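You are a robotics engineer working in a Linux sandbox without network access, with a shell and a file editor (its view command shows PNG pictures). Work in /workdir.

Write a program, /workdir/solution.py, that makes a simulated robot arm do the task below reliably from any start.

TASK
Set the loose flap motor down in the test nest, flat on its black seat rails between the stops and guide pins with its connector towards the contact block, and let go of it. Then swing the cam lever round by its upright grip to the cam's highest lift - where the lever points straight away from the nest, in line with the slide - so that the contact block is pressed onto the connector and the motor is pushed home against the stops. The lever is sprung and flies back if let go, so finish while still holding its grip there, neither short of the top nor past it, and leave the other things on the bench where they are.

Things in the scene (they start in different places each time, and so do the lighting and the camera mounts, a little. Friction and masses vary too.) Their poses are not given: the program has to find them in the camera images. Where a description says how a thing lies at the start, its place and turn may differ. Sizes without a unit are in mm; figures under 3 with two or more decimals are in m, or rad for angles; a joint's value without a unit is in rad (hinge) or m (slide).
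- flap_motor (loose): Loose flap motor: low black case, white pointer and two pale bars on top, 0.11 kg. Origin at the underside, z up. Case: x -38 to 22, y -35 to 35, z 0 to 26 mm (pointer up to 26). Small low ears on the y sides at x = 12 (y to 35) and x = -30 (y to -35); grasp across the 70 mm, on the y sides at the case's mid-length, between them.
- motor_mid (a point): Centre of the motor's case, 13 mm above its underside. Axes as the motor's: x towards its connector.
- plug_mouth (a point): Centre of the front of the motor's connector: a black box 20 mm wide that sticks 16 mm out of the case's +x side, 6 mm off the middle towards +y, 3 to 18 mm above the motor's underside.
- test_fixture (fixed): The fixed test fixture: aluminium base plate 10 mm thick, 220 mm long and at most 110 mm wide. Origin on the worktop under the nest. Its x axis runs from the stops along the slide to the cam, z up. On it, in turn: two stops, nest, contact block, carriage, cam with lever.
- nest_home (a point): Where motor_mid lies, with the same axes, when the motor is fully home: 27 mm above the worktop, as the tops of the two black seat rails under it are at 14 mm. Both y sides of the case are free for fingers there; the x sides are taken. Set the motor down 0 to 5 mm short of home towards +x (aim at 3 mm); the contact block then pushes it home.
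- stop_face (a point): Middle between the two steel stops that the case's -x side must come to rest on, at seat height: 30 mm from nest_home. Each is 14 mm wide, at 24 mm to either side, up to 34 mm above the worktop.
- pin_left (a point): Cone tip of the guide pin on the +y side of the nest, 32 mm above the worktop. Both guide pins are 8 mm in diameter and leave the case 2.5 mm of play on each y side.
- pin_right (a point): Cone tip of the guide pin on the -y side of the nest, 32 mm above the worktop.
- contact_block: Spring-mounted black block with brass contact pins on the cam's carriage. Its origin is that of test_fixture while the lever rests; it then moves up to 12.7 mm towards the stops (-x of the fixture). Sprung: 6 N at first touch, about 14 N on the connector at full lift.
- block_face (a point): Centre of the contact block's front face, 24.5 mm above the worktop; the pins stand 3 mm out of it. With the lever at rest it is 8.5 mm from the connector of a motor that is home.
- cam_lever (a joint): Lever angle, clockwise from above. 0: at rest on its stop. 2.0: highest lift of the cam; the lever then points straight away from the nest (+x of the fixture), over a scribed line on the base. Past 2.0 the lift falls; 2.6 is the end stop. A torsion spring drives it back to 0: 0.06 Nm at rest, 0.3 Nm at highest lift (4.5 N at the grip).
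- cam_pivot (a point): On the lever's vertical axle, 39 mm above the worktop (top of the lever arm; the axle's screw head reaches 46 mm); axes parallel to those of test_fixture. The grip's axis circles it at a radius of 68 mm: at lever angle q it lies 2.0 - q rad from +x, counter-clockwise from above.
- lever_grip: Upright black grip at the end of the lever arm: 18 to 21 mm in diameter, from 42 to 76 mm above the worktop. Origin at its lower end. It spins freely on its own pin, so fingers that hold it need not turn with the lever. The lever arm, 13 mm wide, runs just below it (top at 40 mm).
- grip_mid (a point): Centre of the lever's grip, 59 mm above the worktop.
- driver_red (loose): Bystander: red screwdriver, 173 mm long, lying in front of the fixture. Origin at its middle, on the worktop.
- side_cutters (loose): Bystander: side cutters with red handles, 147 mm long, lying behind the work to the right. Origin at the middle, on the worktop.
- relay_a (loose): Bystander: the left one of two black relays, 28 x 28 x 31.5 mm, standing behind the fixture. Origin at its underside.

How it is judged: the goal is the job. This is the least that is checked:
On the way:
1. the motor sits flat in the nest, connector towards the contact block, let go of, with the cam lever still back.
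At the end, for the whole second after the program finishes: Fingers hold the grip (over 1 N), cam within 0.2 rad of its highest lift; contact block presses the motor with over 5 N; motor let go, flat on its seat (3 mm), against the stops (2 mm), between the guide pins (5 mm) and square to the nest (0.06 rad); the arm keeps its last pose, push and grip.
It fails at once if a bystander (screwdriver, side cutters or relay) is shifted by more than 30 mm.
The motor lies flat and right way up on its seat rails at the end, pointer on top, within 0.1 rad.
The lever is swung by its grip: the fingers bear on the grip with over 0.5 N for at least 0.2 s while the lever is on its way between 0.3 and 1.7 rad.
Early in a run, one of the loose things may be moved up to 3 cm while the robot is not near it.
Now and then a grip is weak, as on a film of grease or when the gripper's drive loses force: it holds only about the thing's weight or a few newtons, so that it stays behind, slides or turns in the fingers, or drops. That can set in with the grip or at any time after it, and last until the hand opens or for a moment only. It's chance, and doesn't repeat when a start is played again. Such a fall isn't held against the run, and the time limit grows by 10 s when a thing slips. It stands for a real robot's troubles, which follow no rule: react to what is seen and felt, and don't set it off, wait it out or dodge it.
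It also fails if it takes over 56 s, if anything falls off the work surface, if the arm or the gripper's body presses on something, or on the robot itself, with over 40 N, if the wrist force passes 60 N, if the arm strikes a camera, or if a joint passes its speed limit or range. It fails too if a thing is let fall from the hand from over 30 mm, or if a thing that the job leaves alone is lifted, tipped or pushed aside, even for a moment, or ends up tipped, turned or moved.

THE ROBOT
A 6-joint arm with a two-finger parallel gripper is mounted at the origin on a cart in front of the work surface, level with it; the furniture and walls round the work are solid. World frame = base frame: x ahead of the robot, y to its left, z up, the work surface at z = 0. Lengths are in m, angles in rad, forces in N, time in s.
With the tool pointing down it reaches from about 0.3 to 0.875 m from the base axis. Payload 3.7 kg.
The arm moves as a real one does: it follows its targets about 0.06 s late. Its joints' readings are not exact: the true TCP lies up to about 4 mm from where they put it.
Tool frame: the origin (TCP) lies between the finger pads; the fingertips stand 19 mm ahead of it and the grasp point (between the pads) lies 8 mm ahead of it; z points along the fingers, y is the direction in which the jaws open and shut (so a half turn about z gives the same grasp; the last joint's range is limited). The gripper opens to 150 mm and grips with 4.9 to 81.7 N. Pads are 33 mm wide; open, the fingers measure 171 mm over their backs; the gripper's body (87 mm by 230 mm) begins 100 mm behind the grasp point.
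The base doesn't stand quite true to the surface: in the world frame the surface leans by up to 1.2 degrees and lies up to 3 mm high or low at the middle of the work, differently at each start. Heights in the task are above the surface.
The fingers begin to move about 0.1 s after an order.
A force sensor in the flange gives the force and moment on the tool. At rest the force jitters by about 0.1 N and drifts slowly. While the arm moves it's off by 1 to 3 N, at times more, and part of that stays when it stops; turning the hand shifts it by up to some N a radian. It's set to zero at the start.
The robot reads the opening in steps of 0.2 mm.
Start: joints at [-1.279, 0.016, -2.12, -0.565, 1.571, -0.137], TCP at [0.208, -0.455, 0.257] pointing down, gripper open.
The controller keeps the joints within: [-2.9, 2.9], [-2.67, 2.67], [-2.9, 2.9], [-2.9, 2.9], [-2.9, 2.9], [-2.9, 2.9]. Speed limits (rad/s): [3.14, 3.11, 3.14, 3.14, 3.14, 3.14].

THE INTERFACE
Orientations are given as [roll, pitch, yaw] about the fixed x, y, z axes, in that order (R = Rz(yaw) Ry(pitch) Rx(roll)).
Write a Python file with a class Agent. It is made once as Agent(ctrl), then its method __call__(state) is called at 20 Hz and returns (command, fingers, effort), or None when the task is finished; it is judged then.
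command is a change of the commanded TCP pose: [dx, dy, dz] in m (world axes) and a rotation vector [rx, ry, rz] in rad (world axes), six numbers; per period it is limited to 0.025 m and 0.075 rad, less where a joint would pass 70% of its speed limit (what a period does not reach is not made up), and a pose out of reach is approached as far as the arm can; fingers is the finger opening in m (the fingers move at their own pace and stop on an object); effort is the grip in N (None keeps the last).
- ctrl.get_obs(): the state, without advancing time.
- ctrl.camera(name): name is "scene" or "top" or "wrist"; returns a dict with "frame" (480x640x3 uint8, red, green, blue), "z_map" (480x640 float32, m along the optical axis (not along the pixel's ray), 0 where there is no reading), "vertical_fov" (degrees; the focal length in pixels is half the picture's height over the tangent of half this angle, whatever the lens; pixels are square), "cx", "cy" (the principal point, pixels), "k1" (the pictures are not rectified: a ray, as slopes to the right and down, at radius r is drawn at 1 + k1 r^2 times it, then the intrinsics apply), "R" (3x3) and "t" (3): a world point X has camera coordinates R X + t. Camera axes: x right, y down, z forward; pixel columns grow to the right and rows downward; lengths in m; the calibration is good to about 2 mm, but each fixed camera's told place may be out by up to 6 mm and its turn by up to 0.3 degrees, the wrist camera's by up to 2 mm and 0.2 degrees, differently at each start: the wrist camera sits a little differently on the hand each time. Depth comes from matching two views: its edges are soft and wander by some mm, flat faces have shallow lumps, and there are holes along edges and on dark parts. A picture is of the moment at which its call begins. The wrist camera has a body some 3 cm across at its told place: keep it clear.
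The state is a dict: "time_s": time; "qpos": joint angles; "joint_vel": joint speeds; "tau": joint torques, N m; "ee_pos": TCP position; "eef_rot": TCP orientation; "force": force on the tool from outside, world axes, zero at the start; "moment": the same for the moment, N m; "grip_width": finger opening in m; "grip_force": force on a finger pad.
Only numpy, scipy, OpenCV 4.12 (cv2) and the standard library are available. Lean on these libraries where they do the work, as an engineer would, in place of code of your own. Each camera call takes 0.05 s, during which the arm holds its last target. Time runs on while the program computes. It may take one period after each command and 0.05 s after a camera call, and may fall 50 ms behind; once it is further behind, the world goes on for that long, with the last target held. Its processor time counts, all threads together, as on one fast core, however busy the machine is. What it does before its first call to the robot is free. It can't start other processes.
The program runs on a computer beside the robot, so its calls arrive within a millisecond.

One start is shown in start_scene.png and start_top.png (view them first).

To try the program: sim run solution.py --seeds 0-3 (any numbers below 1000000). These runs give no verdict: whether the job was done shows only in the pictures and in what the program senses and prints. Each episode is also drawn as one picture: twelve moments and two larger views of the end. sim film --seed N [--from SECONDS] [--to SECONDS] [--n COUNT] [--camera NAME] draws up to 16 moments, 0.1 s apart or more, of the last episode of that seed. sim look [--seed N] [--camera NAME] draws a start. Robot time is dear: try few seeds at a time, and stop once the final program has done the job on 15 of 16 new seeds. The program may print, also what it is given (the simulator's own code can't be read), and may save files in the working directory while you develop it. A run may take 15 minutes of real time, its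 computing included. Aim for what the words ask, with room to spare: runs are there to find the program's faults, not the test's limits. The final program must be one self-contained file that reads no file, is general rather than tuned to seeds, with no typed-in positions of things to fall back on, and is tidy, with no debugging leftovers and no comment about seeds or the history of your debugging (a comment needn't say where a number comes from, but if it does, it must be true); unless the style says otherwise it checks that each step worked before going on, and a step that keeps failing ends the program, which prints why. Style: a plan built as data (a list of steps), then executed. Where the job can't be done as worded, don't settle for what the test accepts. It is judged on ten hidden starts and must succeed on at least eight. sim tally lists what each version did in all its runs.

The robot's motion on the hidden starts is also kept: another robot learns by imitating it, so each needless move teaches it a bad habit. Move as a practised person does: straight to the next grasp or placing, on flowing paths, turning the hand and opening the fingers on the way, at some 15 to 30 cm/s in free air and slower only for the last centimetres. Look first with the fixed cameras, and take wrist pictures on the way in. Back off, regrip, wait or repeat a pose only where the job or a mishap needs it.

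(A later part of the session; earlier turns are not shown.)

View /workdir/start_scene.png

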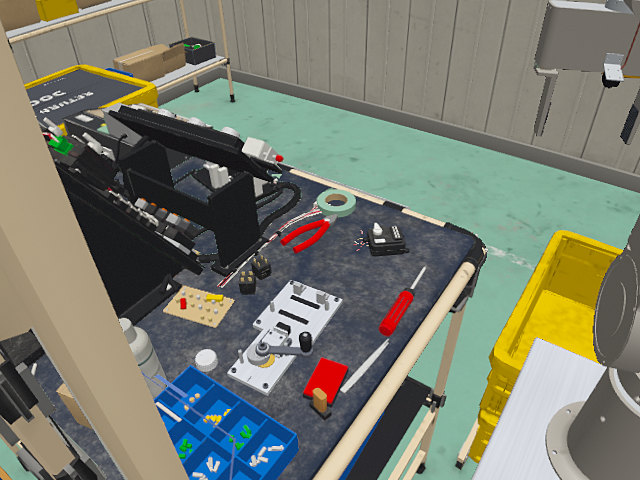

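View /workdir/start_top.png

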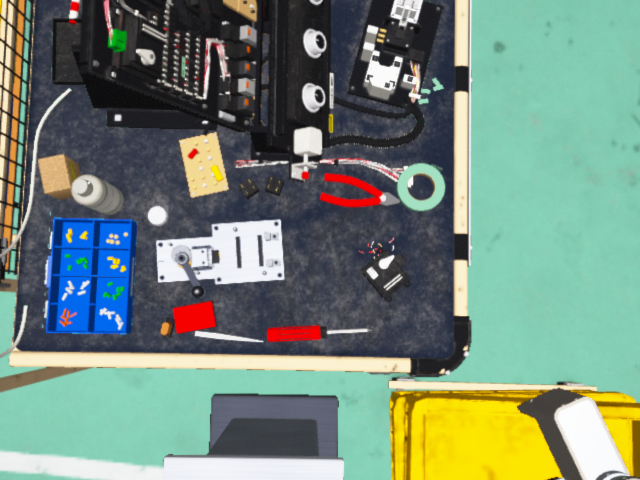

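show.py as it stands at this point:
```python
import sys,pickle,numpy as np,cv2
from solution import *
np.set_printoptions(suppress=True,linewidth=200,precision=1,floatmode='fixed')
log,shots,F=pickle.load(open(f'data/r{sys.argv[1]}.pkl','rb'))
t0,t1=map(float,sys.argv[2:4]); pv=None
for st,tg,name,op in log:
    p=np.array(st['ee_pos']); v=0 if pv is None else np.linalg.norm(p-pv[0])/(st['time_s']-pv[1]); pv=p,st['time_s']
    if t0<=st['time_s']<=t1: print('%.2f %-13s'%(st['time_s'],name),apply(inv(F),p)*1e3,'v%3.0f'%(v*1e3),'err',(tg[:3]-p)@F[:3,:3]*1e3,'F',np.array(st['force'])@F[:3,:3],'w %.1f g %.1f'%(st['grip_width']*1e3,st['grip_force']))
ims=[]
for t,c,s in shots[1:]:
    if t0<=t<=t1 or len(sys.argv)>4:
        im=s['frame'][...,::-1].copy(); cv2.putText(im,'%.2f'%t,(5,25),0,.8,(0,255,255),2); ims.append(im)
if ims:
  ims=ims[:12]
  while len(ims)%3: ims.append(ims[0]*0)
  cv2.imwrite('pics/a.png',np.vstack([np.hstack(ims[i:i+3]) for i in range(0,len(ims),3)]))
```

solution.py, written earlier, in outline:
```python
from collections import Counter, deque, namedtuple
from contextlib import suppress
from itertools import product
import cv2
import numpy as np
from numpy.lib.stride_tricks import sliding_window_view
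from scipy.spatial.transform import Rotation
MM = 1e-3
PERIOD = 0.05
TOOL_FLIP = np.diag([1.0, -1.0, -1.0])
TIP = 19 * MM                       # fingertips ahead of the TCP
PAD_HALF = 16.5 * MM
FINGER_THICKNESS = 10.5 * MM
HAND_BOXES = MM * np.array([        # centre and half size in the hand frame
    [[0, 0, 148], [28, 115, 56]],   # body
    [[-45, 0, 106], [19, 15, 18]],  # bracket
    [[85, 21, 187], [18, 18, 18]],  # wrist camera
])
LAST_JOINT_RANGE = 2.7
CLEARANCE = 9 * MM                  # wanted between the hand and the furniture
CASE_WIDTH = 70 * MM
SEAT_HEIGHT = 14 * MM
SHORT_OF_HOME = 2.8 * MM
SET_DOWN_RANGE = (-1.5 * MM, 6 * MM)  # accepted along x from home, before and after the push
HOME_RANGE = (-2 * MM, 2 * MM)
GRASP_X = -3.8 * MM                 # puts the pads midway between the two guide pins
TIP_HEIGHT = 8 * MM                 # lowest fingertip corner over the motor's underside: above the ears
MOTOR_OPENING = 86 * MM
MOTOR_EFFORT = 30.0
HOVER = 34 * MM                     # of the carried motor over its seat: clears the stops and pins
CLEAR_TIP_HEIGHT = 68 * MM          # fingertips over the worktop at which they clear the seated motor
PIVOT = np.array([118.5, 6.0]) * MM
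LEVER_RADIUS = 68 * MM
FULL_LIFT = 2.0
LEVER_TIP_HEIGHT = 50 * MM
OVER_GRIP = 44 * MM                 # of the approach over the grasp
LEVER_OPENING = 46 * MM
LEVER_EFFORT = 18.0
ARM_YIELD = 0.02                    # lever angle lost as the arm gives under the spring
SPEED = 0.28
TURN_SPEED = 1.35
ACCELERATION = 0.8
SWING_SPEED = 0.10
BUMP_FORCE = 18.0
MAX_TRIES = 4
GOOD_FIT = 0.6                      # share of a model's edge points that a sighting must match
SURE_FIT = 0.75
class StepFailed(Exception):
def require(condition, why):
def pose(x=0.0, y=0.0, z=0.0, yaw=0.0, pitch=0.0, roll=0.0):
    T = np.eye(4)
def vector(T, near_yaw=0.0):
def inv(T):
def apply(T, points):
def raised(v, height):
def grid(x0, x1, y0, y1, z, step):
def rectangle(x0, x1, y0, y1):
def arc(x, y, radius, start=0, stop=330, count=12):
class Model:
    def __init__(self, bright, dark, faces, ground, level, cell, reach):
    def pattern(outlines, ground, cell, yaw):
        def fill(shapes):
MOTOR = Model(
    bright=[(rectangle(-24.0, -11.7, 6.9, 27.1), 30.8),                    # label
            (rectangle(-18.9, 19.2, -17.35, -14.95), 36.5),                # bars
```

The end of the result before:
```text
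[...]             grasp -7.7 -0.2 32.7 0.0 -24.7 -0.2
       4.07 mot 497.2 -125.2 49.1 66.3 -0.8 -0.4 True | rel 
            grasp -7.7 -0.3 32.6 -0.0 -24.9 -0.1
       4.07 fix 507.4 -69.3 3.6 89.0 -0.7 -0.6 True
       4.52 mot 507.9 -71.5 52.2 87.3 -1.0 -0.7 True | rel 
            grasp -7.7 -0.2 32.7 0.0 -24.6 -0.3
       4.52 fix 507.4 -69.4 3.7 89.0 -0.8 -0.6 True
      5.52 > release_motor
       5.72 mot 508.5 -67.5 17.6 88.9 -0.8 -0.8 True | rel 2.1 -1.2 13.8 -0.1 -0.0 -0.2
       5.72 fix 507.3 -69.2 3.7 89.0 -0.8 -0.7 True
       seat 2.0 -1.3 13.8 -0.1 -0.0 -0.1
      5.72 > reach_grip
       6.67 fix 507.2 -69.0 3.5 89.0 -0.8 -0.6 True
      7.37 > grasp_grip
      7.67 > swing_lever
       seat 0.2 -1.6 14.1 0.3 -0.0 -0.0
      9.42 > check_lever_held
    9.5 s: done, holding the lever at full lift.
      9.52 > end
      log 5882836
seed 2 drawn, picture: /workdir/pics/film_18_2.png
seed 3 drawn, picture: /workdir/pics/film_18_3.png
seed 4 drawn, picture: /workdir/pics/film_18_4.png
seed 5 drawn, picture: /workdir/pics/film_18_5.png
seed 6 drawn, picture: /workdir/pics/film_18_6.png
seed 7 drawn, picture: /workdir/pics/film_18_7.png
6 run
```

```bash
cd /workdir; python3 show.py 5859404 2.7 5.4 | cut -c1-130; python3 show.py 5854694 4.2 9.4 | cut -c1-130; cat > fr.py <<'E'
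import pickle,sys
from solution import *
ims=[]
for tag in sys.argv[1:]:
  log,shots,F=pickle.load(open(f'data/r{tag}.pkl','rb'))
  p=Picture(shots[1][2]);W,h=worktop_frame(p.cloud());M,_=search(p,MOTOR,W,h,.03)
  for t,c,s in shots[2:4]:
    p=Picture(s);m,sc=search(p,MOTOR,pose(*M[:3,3]-[0,0,.008]),(.08,.08),.1)
    seen,valid=p.surface(apply(m,grid(-.04,.04,-.07,.07,.015,.0015)));P=apply(inv(m),seen[valid])*1e3
    im=np.full((420,440,3),255,np.uint8)
    for x,y,z in P:
        if z>5 and z<60: cv2.circle(im,(int(220+y*3),int(130-x*3)),1,tuple(int(v) for v in cv2.applyColorMap(np.uint8([[min(z*7,255)]]),2)[0,0]),-1)
        if abs(x+4)<19 and z<45: cv2.circle(im,(int(220+y*3),int(410-z*3)),0,(0,0,0),-1)
    for y in (-55.5,-39,39,55.5): cv2.line(im,(int(220+y*3),0),(int(220+y*3),420),(0,0,255))
    ims.append(np.vstack([im,cv2.resize(s['frame'][60:400,140:580,::-1],(440,340))]))
cv2.imwrite('pics/b.png',np.vstack([np.hstack(ims[:4]),np.hstack(ims[4:8])]))
E
python3 fr.py 5854694 5881663 5879722 5882836
```

View /workdir/pics/b.png

```text
2.70 grasp_motor   [-204.1  -10.6   33.0] v 34 err [ 0.4 -0.0 -1.0] F [ 0.2  0.9 -1.1] w 80.1 g 0.0
2.75 grasp_motor   [-204.1  -10.5   32.3] v 14 err [ 0.3 -0.1 -0.3] F [ 0.1  0.9 -0.6] w 80.1 g 0.0
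2.80 grasp_motor   [-204.2  -10.6   32.3] v  2 err [ 0.4 -0.0 -0.3] F [-0.5  0.5 -0.1] w 80.1 g 0.0
2.85 grasp_motor   [-204.2  -10.6   32.3] v  1 err [ 0.4  0.0 -0.3] F [-0.2  0.4  0.2] w 76.2 g 0.0
2.90 seat_motor    [-204.2  -10.6   32.3] v  1 err [ 0.4 -0.0  0.9] F [-1.8  2.2  0.5] w 69.9 g 29.3
2.95 seat_motor    [-204.2  -10.6   32.4] v  1 err [ 0.5 -0.1  3.7] F [ 0.1  0.6 -1.3] w 69.9 g 30.0
3.00 seat_motor    [-204.1  -10.4   32.9] v 11 err [ 0.4 -0.3  8.1] F [-0.5  0.6 -1.8] w 69.9 g 30.0
3.05 seat_motor    [-203.5   -9.7   34.8] v 43 err [-0.2 -1.2 13.2] F [-0.3  0.9 -2.6] w 69.9 g 30.0
3.10 seat_motor    [-203.0   -9.3   39.2] v 88 err [-0.1 -1.9 21.2] F [-0.2  2.1 -3.3] w 69.9 g 16.5
3.15 seat_motor    [-202.8   -9.2   46.4] v145 err [ 3.1 -2.0 23.2] F [ 0.5  1.2 -3.7] w 69.9 g 14.8
3.25 seat_motor    [-204.2  -12.4   64.1] v180 err [ 9.2  1.3 10.5] F [-2.4 -1.0 -1.5] w 69.9 g 30.0
3.30 seat_motor    [-201.5  -12.6   70.5] v137 err [13.7  1.7  7.3] F [-1.3  0.1 -1.7] w 69.9 g 30.0
3.35 seat_motor    [-197.0  -12.8   76.3] v147 err [18.8  2.5  2.4] F [-1.7  0.6 -1.3] w 69.9 g 30.0
3.40 seat_motor    [-190.2  -12.8   80.2] v157 err [23.7  3.1 -1.5] F [-2.1  1.0 -0.6] w 69.9 g 30.0
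3.45 seat_motor    [-180.8  -12.6   81.7] v190 err [27.9  3.6 -3.2] F [-1.2  1.1 -0.4] w 69.9 g 30.0
3.50 seat_motor    [-169.0  -11.8   81.5] v237 err [30.0  3.5 -3.1] F [-2.2  0.7 -0.8] w 69.9 g 30.0
3.55 seat_motor    [-155.2  -10.5   80.6] v278 err [30.1  2.9 -2.3] F [ 1.1  1.2 -0.8] w 69.9 g 30.0
3.60 seat_motor    [-140.7   -9.1   79.9] v292 err [29.6  2.2 -1.7] F [-0.4  1.1 -0.7] w 69.9 g 30.0
3.65 seat_motor    [-126.3   -7.9   79.5] v289 err [29.1  1.8 -1.5] F [-1.4 -0.6 -0.6] w 69.9 g 30.0
3.70 seat_motor    [-112.2   -7.2   79.4] v283 err [28.9  1.8 -1.5] F [-0.4 -0.8 -1.2] w 69.9 g 30.0
3.75 seat_motor    [-98.3  -6.5  79.4] v278 err [28.0  1.8 -1.6] F [-0.5  0.5 -0.8] w 69.9 g 30.0
3.80 seat_motor    [-84.5  -5.8  79.4] v276 err [30.0  1.9 -1.7] F [ 0.8 -1.0 -1.5] w 69.9 g 30.0
3.85 seat_motor    [-71.0  -5.2  79.3] v271 err [29.1  1.8 -0.6] F [-2.3  0.6 -1.5] w 69.9 g 30.0
3.95 seat_motor    [-50.0  -1.0  77.9] v214 err [16.8 -2.0  2.0] F [-1.0  1.6 -3.1] w 69.9 g 30.0
4.00 seat_motor    [-42.7  -3.0  79.5] v156 err [17.0  0.3  1.1] F [-2.8 -1.6 -0.1] w 69.9 g 30.0
4.05 seat_motor    [-34.0  -3.7  81.1] v175 err [15.0  1.1  0.1] F [-1.3 -0.2 -0.1] w 69.9 g 30.0
4.10 seat_motor    [-26.2  -2.9  81.8] v158 err [13.0  0.7 -1.0] F [-0.9 -0.3 -0.7] w 69.9 g 30.0
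4.15 seat_motor    [-19.5  -2.5  82.3] v135 err [11.7  0.6 -5.3] F [-1.1 -0.7 -1.7] w 69.9 g 30.0
4.20 seat_motor    [-13.9  -2.6  82.2] v112 err [  7.8   1.0 -10.2] F [-0.9 -1.5 -0.9] w 69.9 g 30.0
4.30 seat_motor    [-7.0 -1.1 77.9] v 83 err [ 1.0 -0.3 -9.4] F [-0.3  0.7 -0.7] w 69.9 g 30.0
4.35 seat_motor    [-6.7 -1.9 75.1] v 59 err [ 0.8  0.7 -9.8] F [-1.6 -0.1 -0.4] w 69.9 g 30.0
4.40 seat_motor    [-6.7 -2.2 71.2] v 78 err [ 0.7  1.1 -8.7] F [-1.1 -0.6 -0.3] w 69.9 g 30.0
4.45 seat_motor    [-6.6 -1.9 67.2] v 80 err [ 0.6  0.9 -7.2] F [-0.9  0.2 -0.3] w 69.9 g 30.0
4.50 seat_motor    [-6.6 -1.7 63.7] v 69 err [ 0.6  0.7 -5.9] F [-0.8  0.0 -1.0] w 69.9 g 30.0
4.55 seat_motor    [-6.6 -1.5 60.9] v 57 err [ 0.6  0.6 -5.0] F [-0.5 -0.4 -0.8] w 69.9 g 30.0
4.60 seat_motor    [-6.6 -1.3 58.5] v 47 err [ 0.7  0.5 -4.3] F [-0.9 -0.5 -0.5] w 69.9 g 30.0
4.65 seat_motor    [-6.6 -1.2 56.6] v 39 err [ 0.7  0.4 -3.8] F [-0.4 -0.2 -0.7] w 69.9 g 30.0
4.70 seat_motor    [-6.7 -1.1 54.9] v 34 err [ 0.7  0.3 -3.5] F [-0.5 -0.3 -0.2] w 69.9 g 30.0
4.75 seat_motor    [-6.6 -1.1 53.4] v 29 err [ 0.7  0.3 -3.2] F [-0.8 -0.5 -0.9] w 69.9 g 30.0
4.80 seat_motor    [-6.7 -1.0 52.2] v 26 err [ 0.7  0.3 -2.9] F [-0.7 -0.1 -1.3] w 69.9 g 30.0
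4.85 seat_motor    [-6.7 -1.0 51.0] v 23 err [ 0.7  0.3 -2.7] F [-0.2 -0.0 -1.1] w 69.9 g 30.0
4.90 seat_motor    [-6.7 -0.9 50.0] v 21 err [ 0.7  0.3 -2.1] F [-0.6  0.3 -0.8] w 69.9 g 30.0
4.95 seat_motor    [-6.7 -0.9 49.1] v 18 err [ 0.7  0.2 -1.5] F [-0.8  0.4 -0.9] w 69.9 g 30.0
5.00 seat_motor    [-6.6 -0.8 48.5] v 13 err [ 0.6  0.1 -1.3] F [-0.9  0.2 -1.5] w 69.9 g 30.0
5.05 seat_motor    [-6.6 -0.8 48.1] v  7 err [ 0.6  0.1 -1.4] F [-1.0 -0.3 -1.2] w 69.9 g 30.0
5.10 seat_motor    [-6.6 -0.9 47.9] v  5 err [ 0.6  0.2 -1.5] F [-1.2 -0.4 -0.6] w 69.9 g 30.0
5.15 release_motor [-6.6 -1.1 47.7] v  5 err [ 0.6  0.5 -1.4] F [-0.9  0.8  3.9] w 69.9 g 30.0
5.20 release_motor [-6.7 -1.4 47.7] v  6 err [ 0.7  0.7 -1.3] F [-1.2  1.3  5.7] w 69.9 g 30.0
5.25 release_motor [-6.7 -1.4 47.7] v  1 err [ 0.7  0.8 -1.3] F [-0.8  1.7  6.3] w 69.9 g 30.0
5.30 release_motor [-6.7 -1.3 47.5] v  5 err [ 0.7  0.6 -1.1] F [-1.0 -0.6  0.1] w 73.6 g 0.0
5.35 reach_grip    [-6.7 -1.1 47.3] v  4 err [0.7 0.5 0.4] F [-0.6 -0.8 -0.1] w 80.5 g 0.0
4.23 seat_motor    [-4.6 42.1 76.4] v132 err [  1.5 -19.6   1.8] F [ 3.2  2.1 -2.7] w 69.9 g 30.0
4.28 seat_motor    [-3.1 32.7 77.7] v191 err [  1.1 -17.2   1.2] F [ 3.7  0.4 -3.9] w 69.9 g 30.0
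4.33 seat_motor    [-2.6 22.9 79.6] v201 err [  1.7 -13.4  -0.5] F [ 3.6 -0.1 -1.9] w 69.9 g 30.0
4.38 seat_motor    [-2.1 14.9 80.8] v162 err [  2.3 -10.2  -3.1] F [ 3.0  0.5 -1.1] w 69.9 g 30.0
4.43 seat_motor    [-1.3  8.6 81.0] v127 err [ 2.3 -7.6 -8.3] F [ 2.3 -0.1 -0.6] w 69.9 g 30.0
4.48 seat_motor    [-0.3  3.3 80.1] v109 err [  1.5  -3.2 -12.3] F [3.1 0.4 0.1] w 69.9 g 30.0
4.58 seat_motor    [ 0.7  0.3 72.5] v 82 err [ 0.4 -0.4 -8.0] F [ 3.9  1.5 -1.8] w 69.9 g 30.0
4.63 seat_motor    [ 0.8 -0.0 69.0] v 71 err [ 0.4 -0.2 -7.5] F [ 3.4 -0.3 -0.4] w 69.9 g 30.0
4.68 seat_motor    [ 0.8  0.1 64.9] v 82 err [ 0.4 -0.4 -6.0] F [ 2.8 -0.2 -1.6] w 69.9 g 30.0
4.73 seat_motor    [ 0.8  0.6 61.1] v 77 err [ 0.4 -1.0 -4.4] F [ 3.0  0.0 -0.9] w 69.9 g 30.0
4.78 seat_motor    [ 0.8  0.8 58.1] v 61 err [ 0.4 -1.2 -3.4] F [ 2.5  0.8 -0.2] w 69.9 g 30.0
4.83 seat_motor    [ 0.8  0.6 55.8] v 45 err [ 0.4 -1.1 -3.0] F [ 3.4  0.3 -0.3] w 69.9 g 30.0
4.88 seat_motor    [ 0.8  0.2 54.1] v 35 err [ 0.3 -0.7 -2.8] F [ 3.4  0.7 -0.7] w 69.9 g 30.0
4.93 seat_motor    [ 0.8 -0.1 52.6] v 30 err [ 0.3 -0.4 -2.7] F [ 3.5  0.8 -0.5] w 69.9 g 30.0
4.98 seat_motor    [ 0.9 -0.3 51.3] v 27 err [ 0.3 -0.2 -2.6] F [ 3.2  1.0 -0.7] w 69.9 g 30.0
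5.03 seat_motor    [ 0.9 -0.5 50.1] v 24 err [ 0.3 -0.1 -2.4] F [ 3.6  0.9 -1.1] w 69.9 g 30.0
5.08 seat_motor    [ 0.9 -0.5 48.9] v 23 err [ 0.3 -0.0 -2.2] F [ 4.1  0.7 -1.1] w 69.9 g 30.0
5.13 seat_motor    [ 0.9 -0.6 47.9] v 20 err [ 0.3  0.0 -1.9] F [ 3.6  0.8 -0.9] w 69.9 g 30.0
5.18 seat_motor    [ 0.9 -0.6 47.0] v 18 err [ 0.3  0.0 -1.4] F [ 3.4  0.6 -1.1] w 69.9 g 30.0
5.23 seat_motor    [ 0.9 -0.5 46.2] v 15 err [ 0.3 -0.0 -0.7] F [ 2.9  0.3 -1.3] w 69.9 g 30.0
5.28 seat_motor    [ 0.9 -0.5 45.8] v  9 err [ 0.2 -0.0 -0.6] F [ 3.1  0.7 -0.5] w 69.9 g 30.0
5.33 seat_motor    [ 0.9 -0.6 45.7] v  3 err [ 0.3  0.0 -0.9] F [3.0 0.4 0.3] w 69.9 g 30.0
5.38 seat_motor    [ 0.9 -0.8 45.7] v  4 err [ 0.2  0.2 -1.3] F [3.2 1.3 0.7] w 69.9 g 30.0
5.43 release_motor [ 0.9 -1.0 45.6] v  5 err [ 0.3  0.4 -1.2] F [3.6 2.4 3.9] w 69.9 g 30.0
5.48 release_motor [ 0.9 -1.2 45.5] v  5 err [ 0.3  0.7 -1.1] F [3.2 2.4 7.0] w 69.9 g 30.0
5.53 release_motor [ 0.9 -1.3 45.5] v  2 err [ 0.3  0.8 -1.1] F [3.0 2.4 7.0] w 69.9 g 30.0
5.58 release_motor [ 1.0 -1.2 45.3] v  4 err [ 0.2  0.7 -1.0] F [3.7 0.1 1.5] w 73.8 g 0.0
5.63 reach_grip    [ 1.0 -1.1 45.2] v  4 err [0.2 0.6 0.6] F [3.6 0.5 0.7] w 80.5 g 0.0
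5.73 reach_grip    [ 1.0 -0.9 44.9] v  3 err [0.2 0.4 3.5] F [ 3.2 -0.0  0.7] w 85.3 g 0.0
5.78 reach_grip    [ 1.0 -0.1 44.9] v 16 err [ 0.1 -0.4  8.5] F [ 3.3  0.6 -0.3] w 85.7 g 0.0
5.83 reach_grip    [ 1.0  0.9 46.4] v 36 err [ 0.2 -1.3 14.0] F [ 2.7  0.4 -0.9] w 85.9 g 0.0
5.88 reach_grip    [ 0.9  1.8 50.3] v 81 err [ 0.2 -2.1 19.0] F [ 2.7  1.6 -1.6] w 85.9 g 0.0
5.93 reach_grip    [ 0.8  2.1 57.0] v133 err [ 0.3 -2.1 20.8] F [ 2.7  1.1 -2.0] w 85.9 g 0.0
5.98 reach_grip    [ 0.8  1.9 65.8] v178 err [ 1.0  0.4 18.1] F [ 2.5  0.5 -1.1] w 85.9 g 0.0
6.03 reach_grip    [ 1.0  1.4 75.6] v196 err [ 2.3  5.5 12.8] F [ 2.3 -0.5 -0.3] w 85.9 g 0.0
6.08 reach_grip    [ 1.8  1.7 84.2] v173 err [ 3.8 12.5  7.2] F [ 3.0 -0.4  1.2] w 85.9 g 0.0
6.13 reach_grip    [ 3.3  4.7 90.4] v139 err [ 5.3 18.9  4.4] F [ 3.3 -1.2  0.2] w 85.9 g 0.0
6.18 reach_grip    [ 5.6 11.4 93.8] v158 err [ 7.5 21.6  4.4] F [ 2.8 -0.8  0.6] w 85.9 g 0.0
6.23 reach_grip    [ 8.6 21.3 95.8] v212 err [11.3 19.7  5.4] F [ 2.5 -0.2 -0.2] w 82.2 g 0.0
6.28 reach_grip    [13.2 32.1 97.9] v237 err [16.4 15.8  6.1] F [ 1.7  2.5 -0.4] w 75.1 g 0.0
6.33 reach_grip    [ 20.0  41.4 100.4] v236 err [21.7 11.7  5.9] F [ 1.9  2.8 -0.6] w 66.8 g 0.0
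6.38 reach_grip    [ 29.5  48.6 103.2] v245 err [23.7  8.0  4.8] F [ 1.4  0.1 -0.6] w 58.2 g 0.0
6.43 reach_grip    [ 41.0  53.6 106.1] v259 err [22.3  6.0  3.4] F [ 2.0  2.6 -1.6] w 50.6 g 0.0
6.48 reach_grip    [ 52.5  56.8 108.8] v245 err [22.9  6.5  2.6] F [2.3 1.8 0.3] w 47.5 g 0.0
6.53 reach_grip    [ 63.4  59.4 110.8] v226 err [20.4  6.4 -0.6] F [ 2.2 -0.8 -0.6] w 46.7 g 0.0
6.63 reach_grip    [ 76.8  63.4 112.8] v142 err [10.7  3.7 -6.1] F [0.3 0.1 0.8] w 46.0 g 0.0
6.68 reach_grip    [ 82.7  64.7 111.9] v123 err [  6.8   2.9 -10.7] F [2.3 1.3 0.7] w 46.0 g 0.0
6.73 reach_grip    [ 87.2  65.6 109.5] v102 err [  2.8   2.1 -14.0] F [4.0 1.2 1.5] w 46.0 g 0.0
6.78 reach_grip    [ 89.3  66.2 104.7] v106 err [  0.8   1.6 -14.2] F [2.7 1.0 0.3] w 46.0 g 0.0
6.83 reach_grip    [89.9 67.0 98.2] v131 err [  0.2   0.7 -12.2] F [3.0 0.2 0.2] w 46.0 g 0.0
6.88 reach_grip    [89.9 67.7 91.8] v129 err [ 0.2 -0.0 -9.7] F [ 3.1  0.2 -0.1] w 46.0 g 0.0
6.93 reach_grip    [89.9 68.2 86.5] v108 err [ 0.3 -0.5 -7.7] F [ 3.5 -0.3  0.6] w 46.0 g 0.0
6.98 reach_grip    [89.9 68.2 82.2] v 85 err [ 0.3 -0.6 -6.5] F [ 2.4 -0.7  0.1] w 46.0 g 0.0
7.03 reach_grip    [89.9 68.1 78.8] v 69 err [ 0.3 -0.5 -5.7] F [2.4 0.8 0.2] w 46.0 g 0.0
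7.08 reach_grip    [89.9 67.9 75.9] v 58 err [ 0.2 -0.3 -5.2] F [ 2.3  0.5 -0.2] w 46.0 g 0.0
7.13 reach_grip    [90.0 67.7 73.3] v 51 err [ 0.2 -0.1 -4.0] F [2.1 0.2 0.1] w 46.0 g 0.0
7.18 reach_grip    [90.0 67.6 71.1] v 45 err [ 0.2 -0.0 -2.1] F [ 2.3 -0.1  0.3] w 46.0 g 0.0
7.23 grasp_grip    [90.0 67.8 69.3] v 35 err [ 0.2 -0.3 -0.3] F [2.4 0.5 0.1] w 46.0 g 0.0
7.28 grasp_grip    [90.0 68.0 68.6] v 15 err [ 0.2 -0.4  0.4] F [2.4 0.2 0.0] w 46.0 g 0.0
7.33 grasp_grip    [90.0 67.9 68.7] v  3 err [ 0.2 -0.3  0.3] F [2.5 0.0 0.7] w 46.0 g 0.0
7.38 grasp_grip    [90.0 67.8 68.7] v  1 err [ 0.2 -0.3  0.3] F [2.6 0.4 0.2] w 42.1 g 0.0
7.43 grasp_grip    [90.0 67.8 68.8] v  1 err [ 0.2 -0.2  0.2] F [2.7 0.2 0.4] w 35.2 g 0.0
7.48 grasp_grip    [90.0 67.8 68.9] v  2 err [ 0.2 -0.2  0.1] F [2.3 0.5 0.6] w 26.9 g 0.0
7.53 swing_lever   [90.1 67.5 69.1] v  7 err [ 1.6  0.5 -0.1] F [ 4.2 -6.4 -4.4] w 20.0 g 17.9
7.58 swing_lever   [90.3 67.6 69.1] v  4 err [ 3.8  1.3 -0.2] F [ 2.5 -3.9 -5.8] w 20.0 g 18.0
7.63 swing_lever   [91.3 67.8 69.1] v 20 err [ 7.2  2.6 -0.1] F [ 0.5 -0.7 -3.2] w 20.0 g 18.0
7.68 swing_lever   [93.3 68.7 69.0] v 45 err [10.0  3.0 -0.1] F [-1.3  0.2  0.1] w 20.0 g 18.0
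7.73 swing_lever   [97.2 70.1 69.0] v 83 err [11.0  2.6 -0.1] F [-1.4  0.5  0.2] w 20.0 g 18.0
7.78 swing_lever   [102.2  71.6  69.0] v104 err [11.0  1.7 -0.1] F [-0.9 -1.4 -1.8] w 20.0 g 18.0
7.83 swing_lever   [107.5  72.8  69.2] v109 err [10.7  0.5 -0.3] F [ 0.4 -6.4 -8.7] w 20.0 g 18.0
7.88 swing_lever   [112.8  73.5  69.3] v106 err [10.4 -0.8 -0.6] F [  0.3 -11.5 -16.2] w 20.0 g 18.0
7.93 swing_lever   [117.8  73.6  69.3] v101 err [10.2 -1.8 -0.7] F [  0.3  -6.9 -14.2] w 20.0 g 18.0
7.98 swing_lever   [122.8  73.3  69.2] v100 err [10.1 -2.3 -0.6] F [-0.3 -0.4 -6.3] w 20.0 g 18.0
8.03 swing_lever   [127.9  72.8  69.1] v102 err [ 9.9 -3.0 -0.5] F [-0.4  2.4 -1.1] w 20.0 g 18.0
8.08 swing_lever   [132.9  71.9  69.1] v103 err [ 9.5 -3.7 -0.5] F [-1.6  3.2 -1.8] w 20.0 g 18.0
8.13 swing_lever   [137.9  70.6  69.0] v102 err [ 9.1 -4.3 -0.5] F [-1.2  3.9 -1.0] w 20.0 g 18.0
8.18 swing_lever   [142.7  69.0  69.0] v102 err [ 8.7 -4.9 -0.5] F [-1.4  4.8  0.3] w 20.0 g 18.0
8.23 swing_lever   [147.4  66.9  69.0] v102 err [ 8.2 -5.4 -0.4] F [0.0 5.1 1.8] w 20.0 g 18.0
8.28 swing_lever   [151.9  64.6  69.0] v102 err [ 7.7 -5.8 -0.5] F [0.7 6.0 2.5] w 20.0 g 18.0
8.33 swing_lever   [156.1  62.0  69.0] v100 err [ 7.3 -6.3 -0.4] F [1.1 7.0 1.7] w 20.0 g 18.0
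8.38 swing_lever   [160.1  59.2  69.0] v 97 err [ 6.8 -6.9 -0.4] F [-0.9  6.8  1.8] w 20.0 g 18.0
8.43 swing_lever   [163.9  56.1  69.0] v 98 err [ 6.3 -7.5 -0.4] F [-1.0  6.4  1.5] w 20.0 g 18.0
8.48 swing_lever   [167.4  52.7  69.0] v 98 err [ 5.8 -8.0 -0.4] F [-0.8  6.9  2.2] w 20.0 g 18.0
8.53 swing_lever   [170.7  49.1  69.0] v 98 err [ 5.3 -8.4 -0.4] F [-1.4  7.4  1.5] w 20.0 g 18.0
8.58 swing_lever   [173.7  45.2  69.0] v 98 err [ 4.7 -8.8 -0.4] F [-1.8  7.1  1.8] w 20.0 g 18.0
8.63 swing_lever   [176.5  41.1  69.0] v 98 err [ 4.0 -9.2 -0.4] F [-1.6  6.9  1.7] w 20.0 g 18.0
8.68 swing_lever   [178.9  36.8  69.0] v 99 err [ 3.3 -9.5 -0.4] F [-0.5  6.5  2.2] w 20.0 g 18.0
8.73 swing_lever   [181.0  32.4  69.0] v 98 err [ 2.6 -9.5 -0.4] F [-0.5  6.8  2.1] w 20.0 g 18.0
8.78 swing_lever   [182.8  27.8  69.0] v 98 err [ 1.7 -8.9 -0.4] F [0.3 6.6 3.2] w 20.0 g 18.0
8.83 swing_lever   [184.2  23.4  69.0] v 93 err [ 0.9 -8.0 -0.4] F [0.1 7.1 2.0] w 20.0 g 18.0
8.88 swing_lever   [185.2  19.3  69.0] v 84 err [ 0.3 -7.1 -0.4] F [-1.0  6.3  2.7] w 20.0 g 18.0
8.93 swing_lever   [185.9  15.8  69.0] v 72 err [-0.3 -6.3 -0.4] F [-2.3  6.1  2.7] w 20.0 g 18.0
8.98 swing_lever   [186.4  12.7  68.9] v 62 err [-0.8 -5.7 -0.3] F [-2.7  6.1  2.2] w 20.0 g 18.0
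9.03 swing_lever   [186.6   9.9  68.9] v 55 err [-1.1 -4.3 -0.3] F [-2.3  6.6  3.0] w 20.0 g 18.0
9.08 swing_lever   [186.6   7.6  69.0] v 48 err [-1.2 -3.0 -0.4] F [-1.4  6.6  3.2] w 20.0 g 18.0
9.13 swing_lever   [186.7   6.0  69.0] v 32 err [-1.3 -1.7 -0.4] F [-1.0  6.5  3.3] w 20.0 g 18.0
9.18 swing_lever   [186.7   5.0  69.0] v 20 err [-1.3 -0.7 -0.4] F [-0.4  7.2  3.0] w 20.0 g 18.0
9.23 swing_lever   [186.6   4.6  69.0] v  7 err [-1.3 -0.3 -0.3] F [-0.4  6.5  3.0] w 20.0 g 18.0
9.28 check_lever_held [186.6   4.6  69.0] v  0 err [-1.3 -0.3 -0.3] F [-0.3  6.7  2.5] w 20.0 g 18.0
9.38 end           [186.6   4.6  69.0] v  0 err [-1.3 -0.3 -0.4] F [-0.4  6.9  3.0] w 20.0 g 18.0
```

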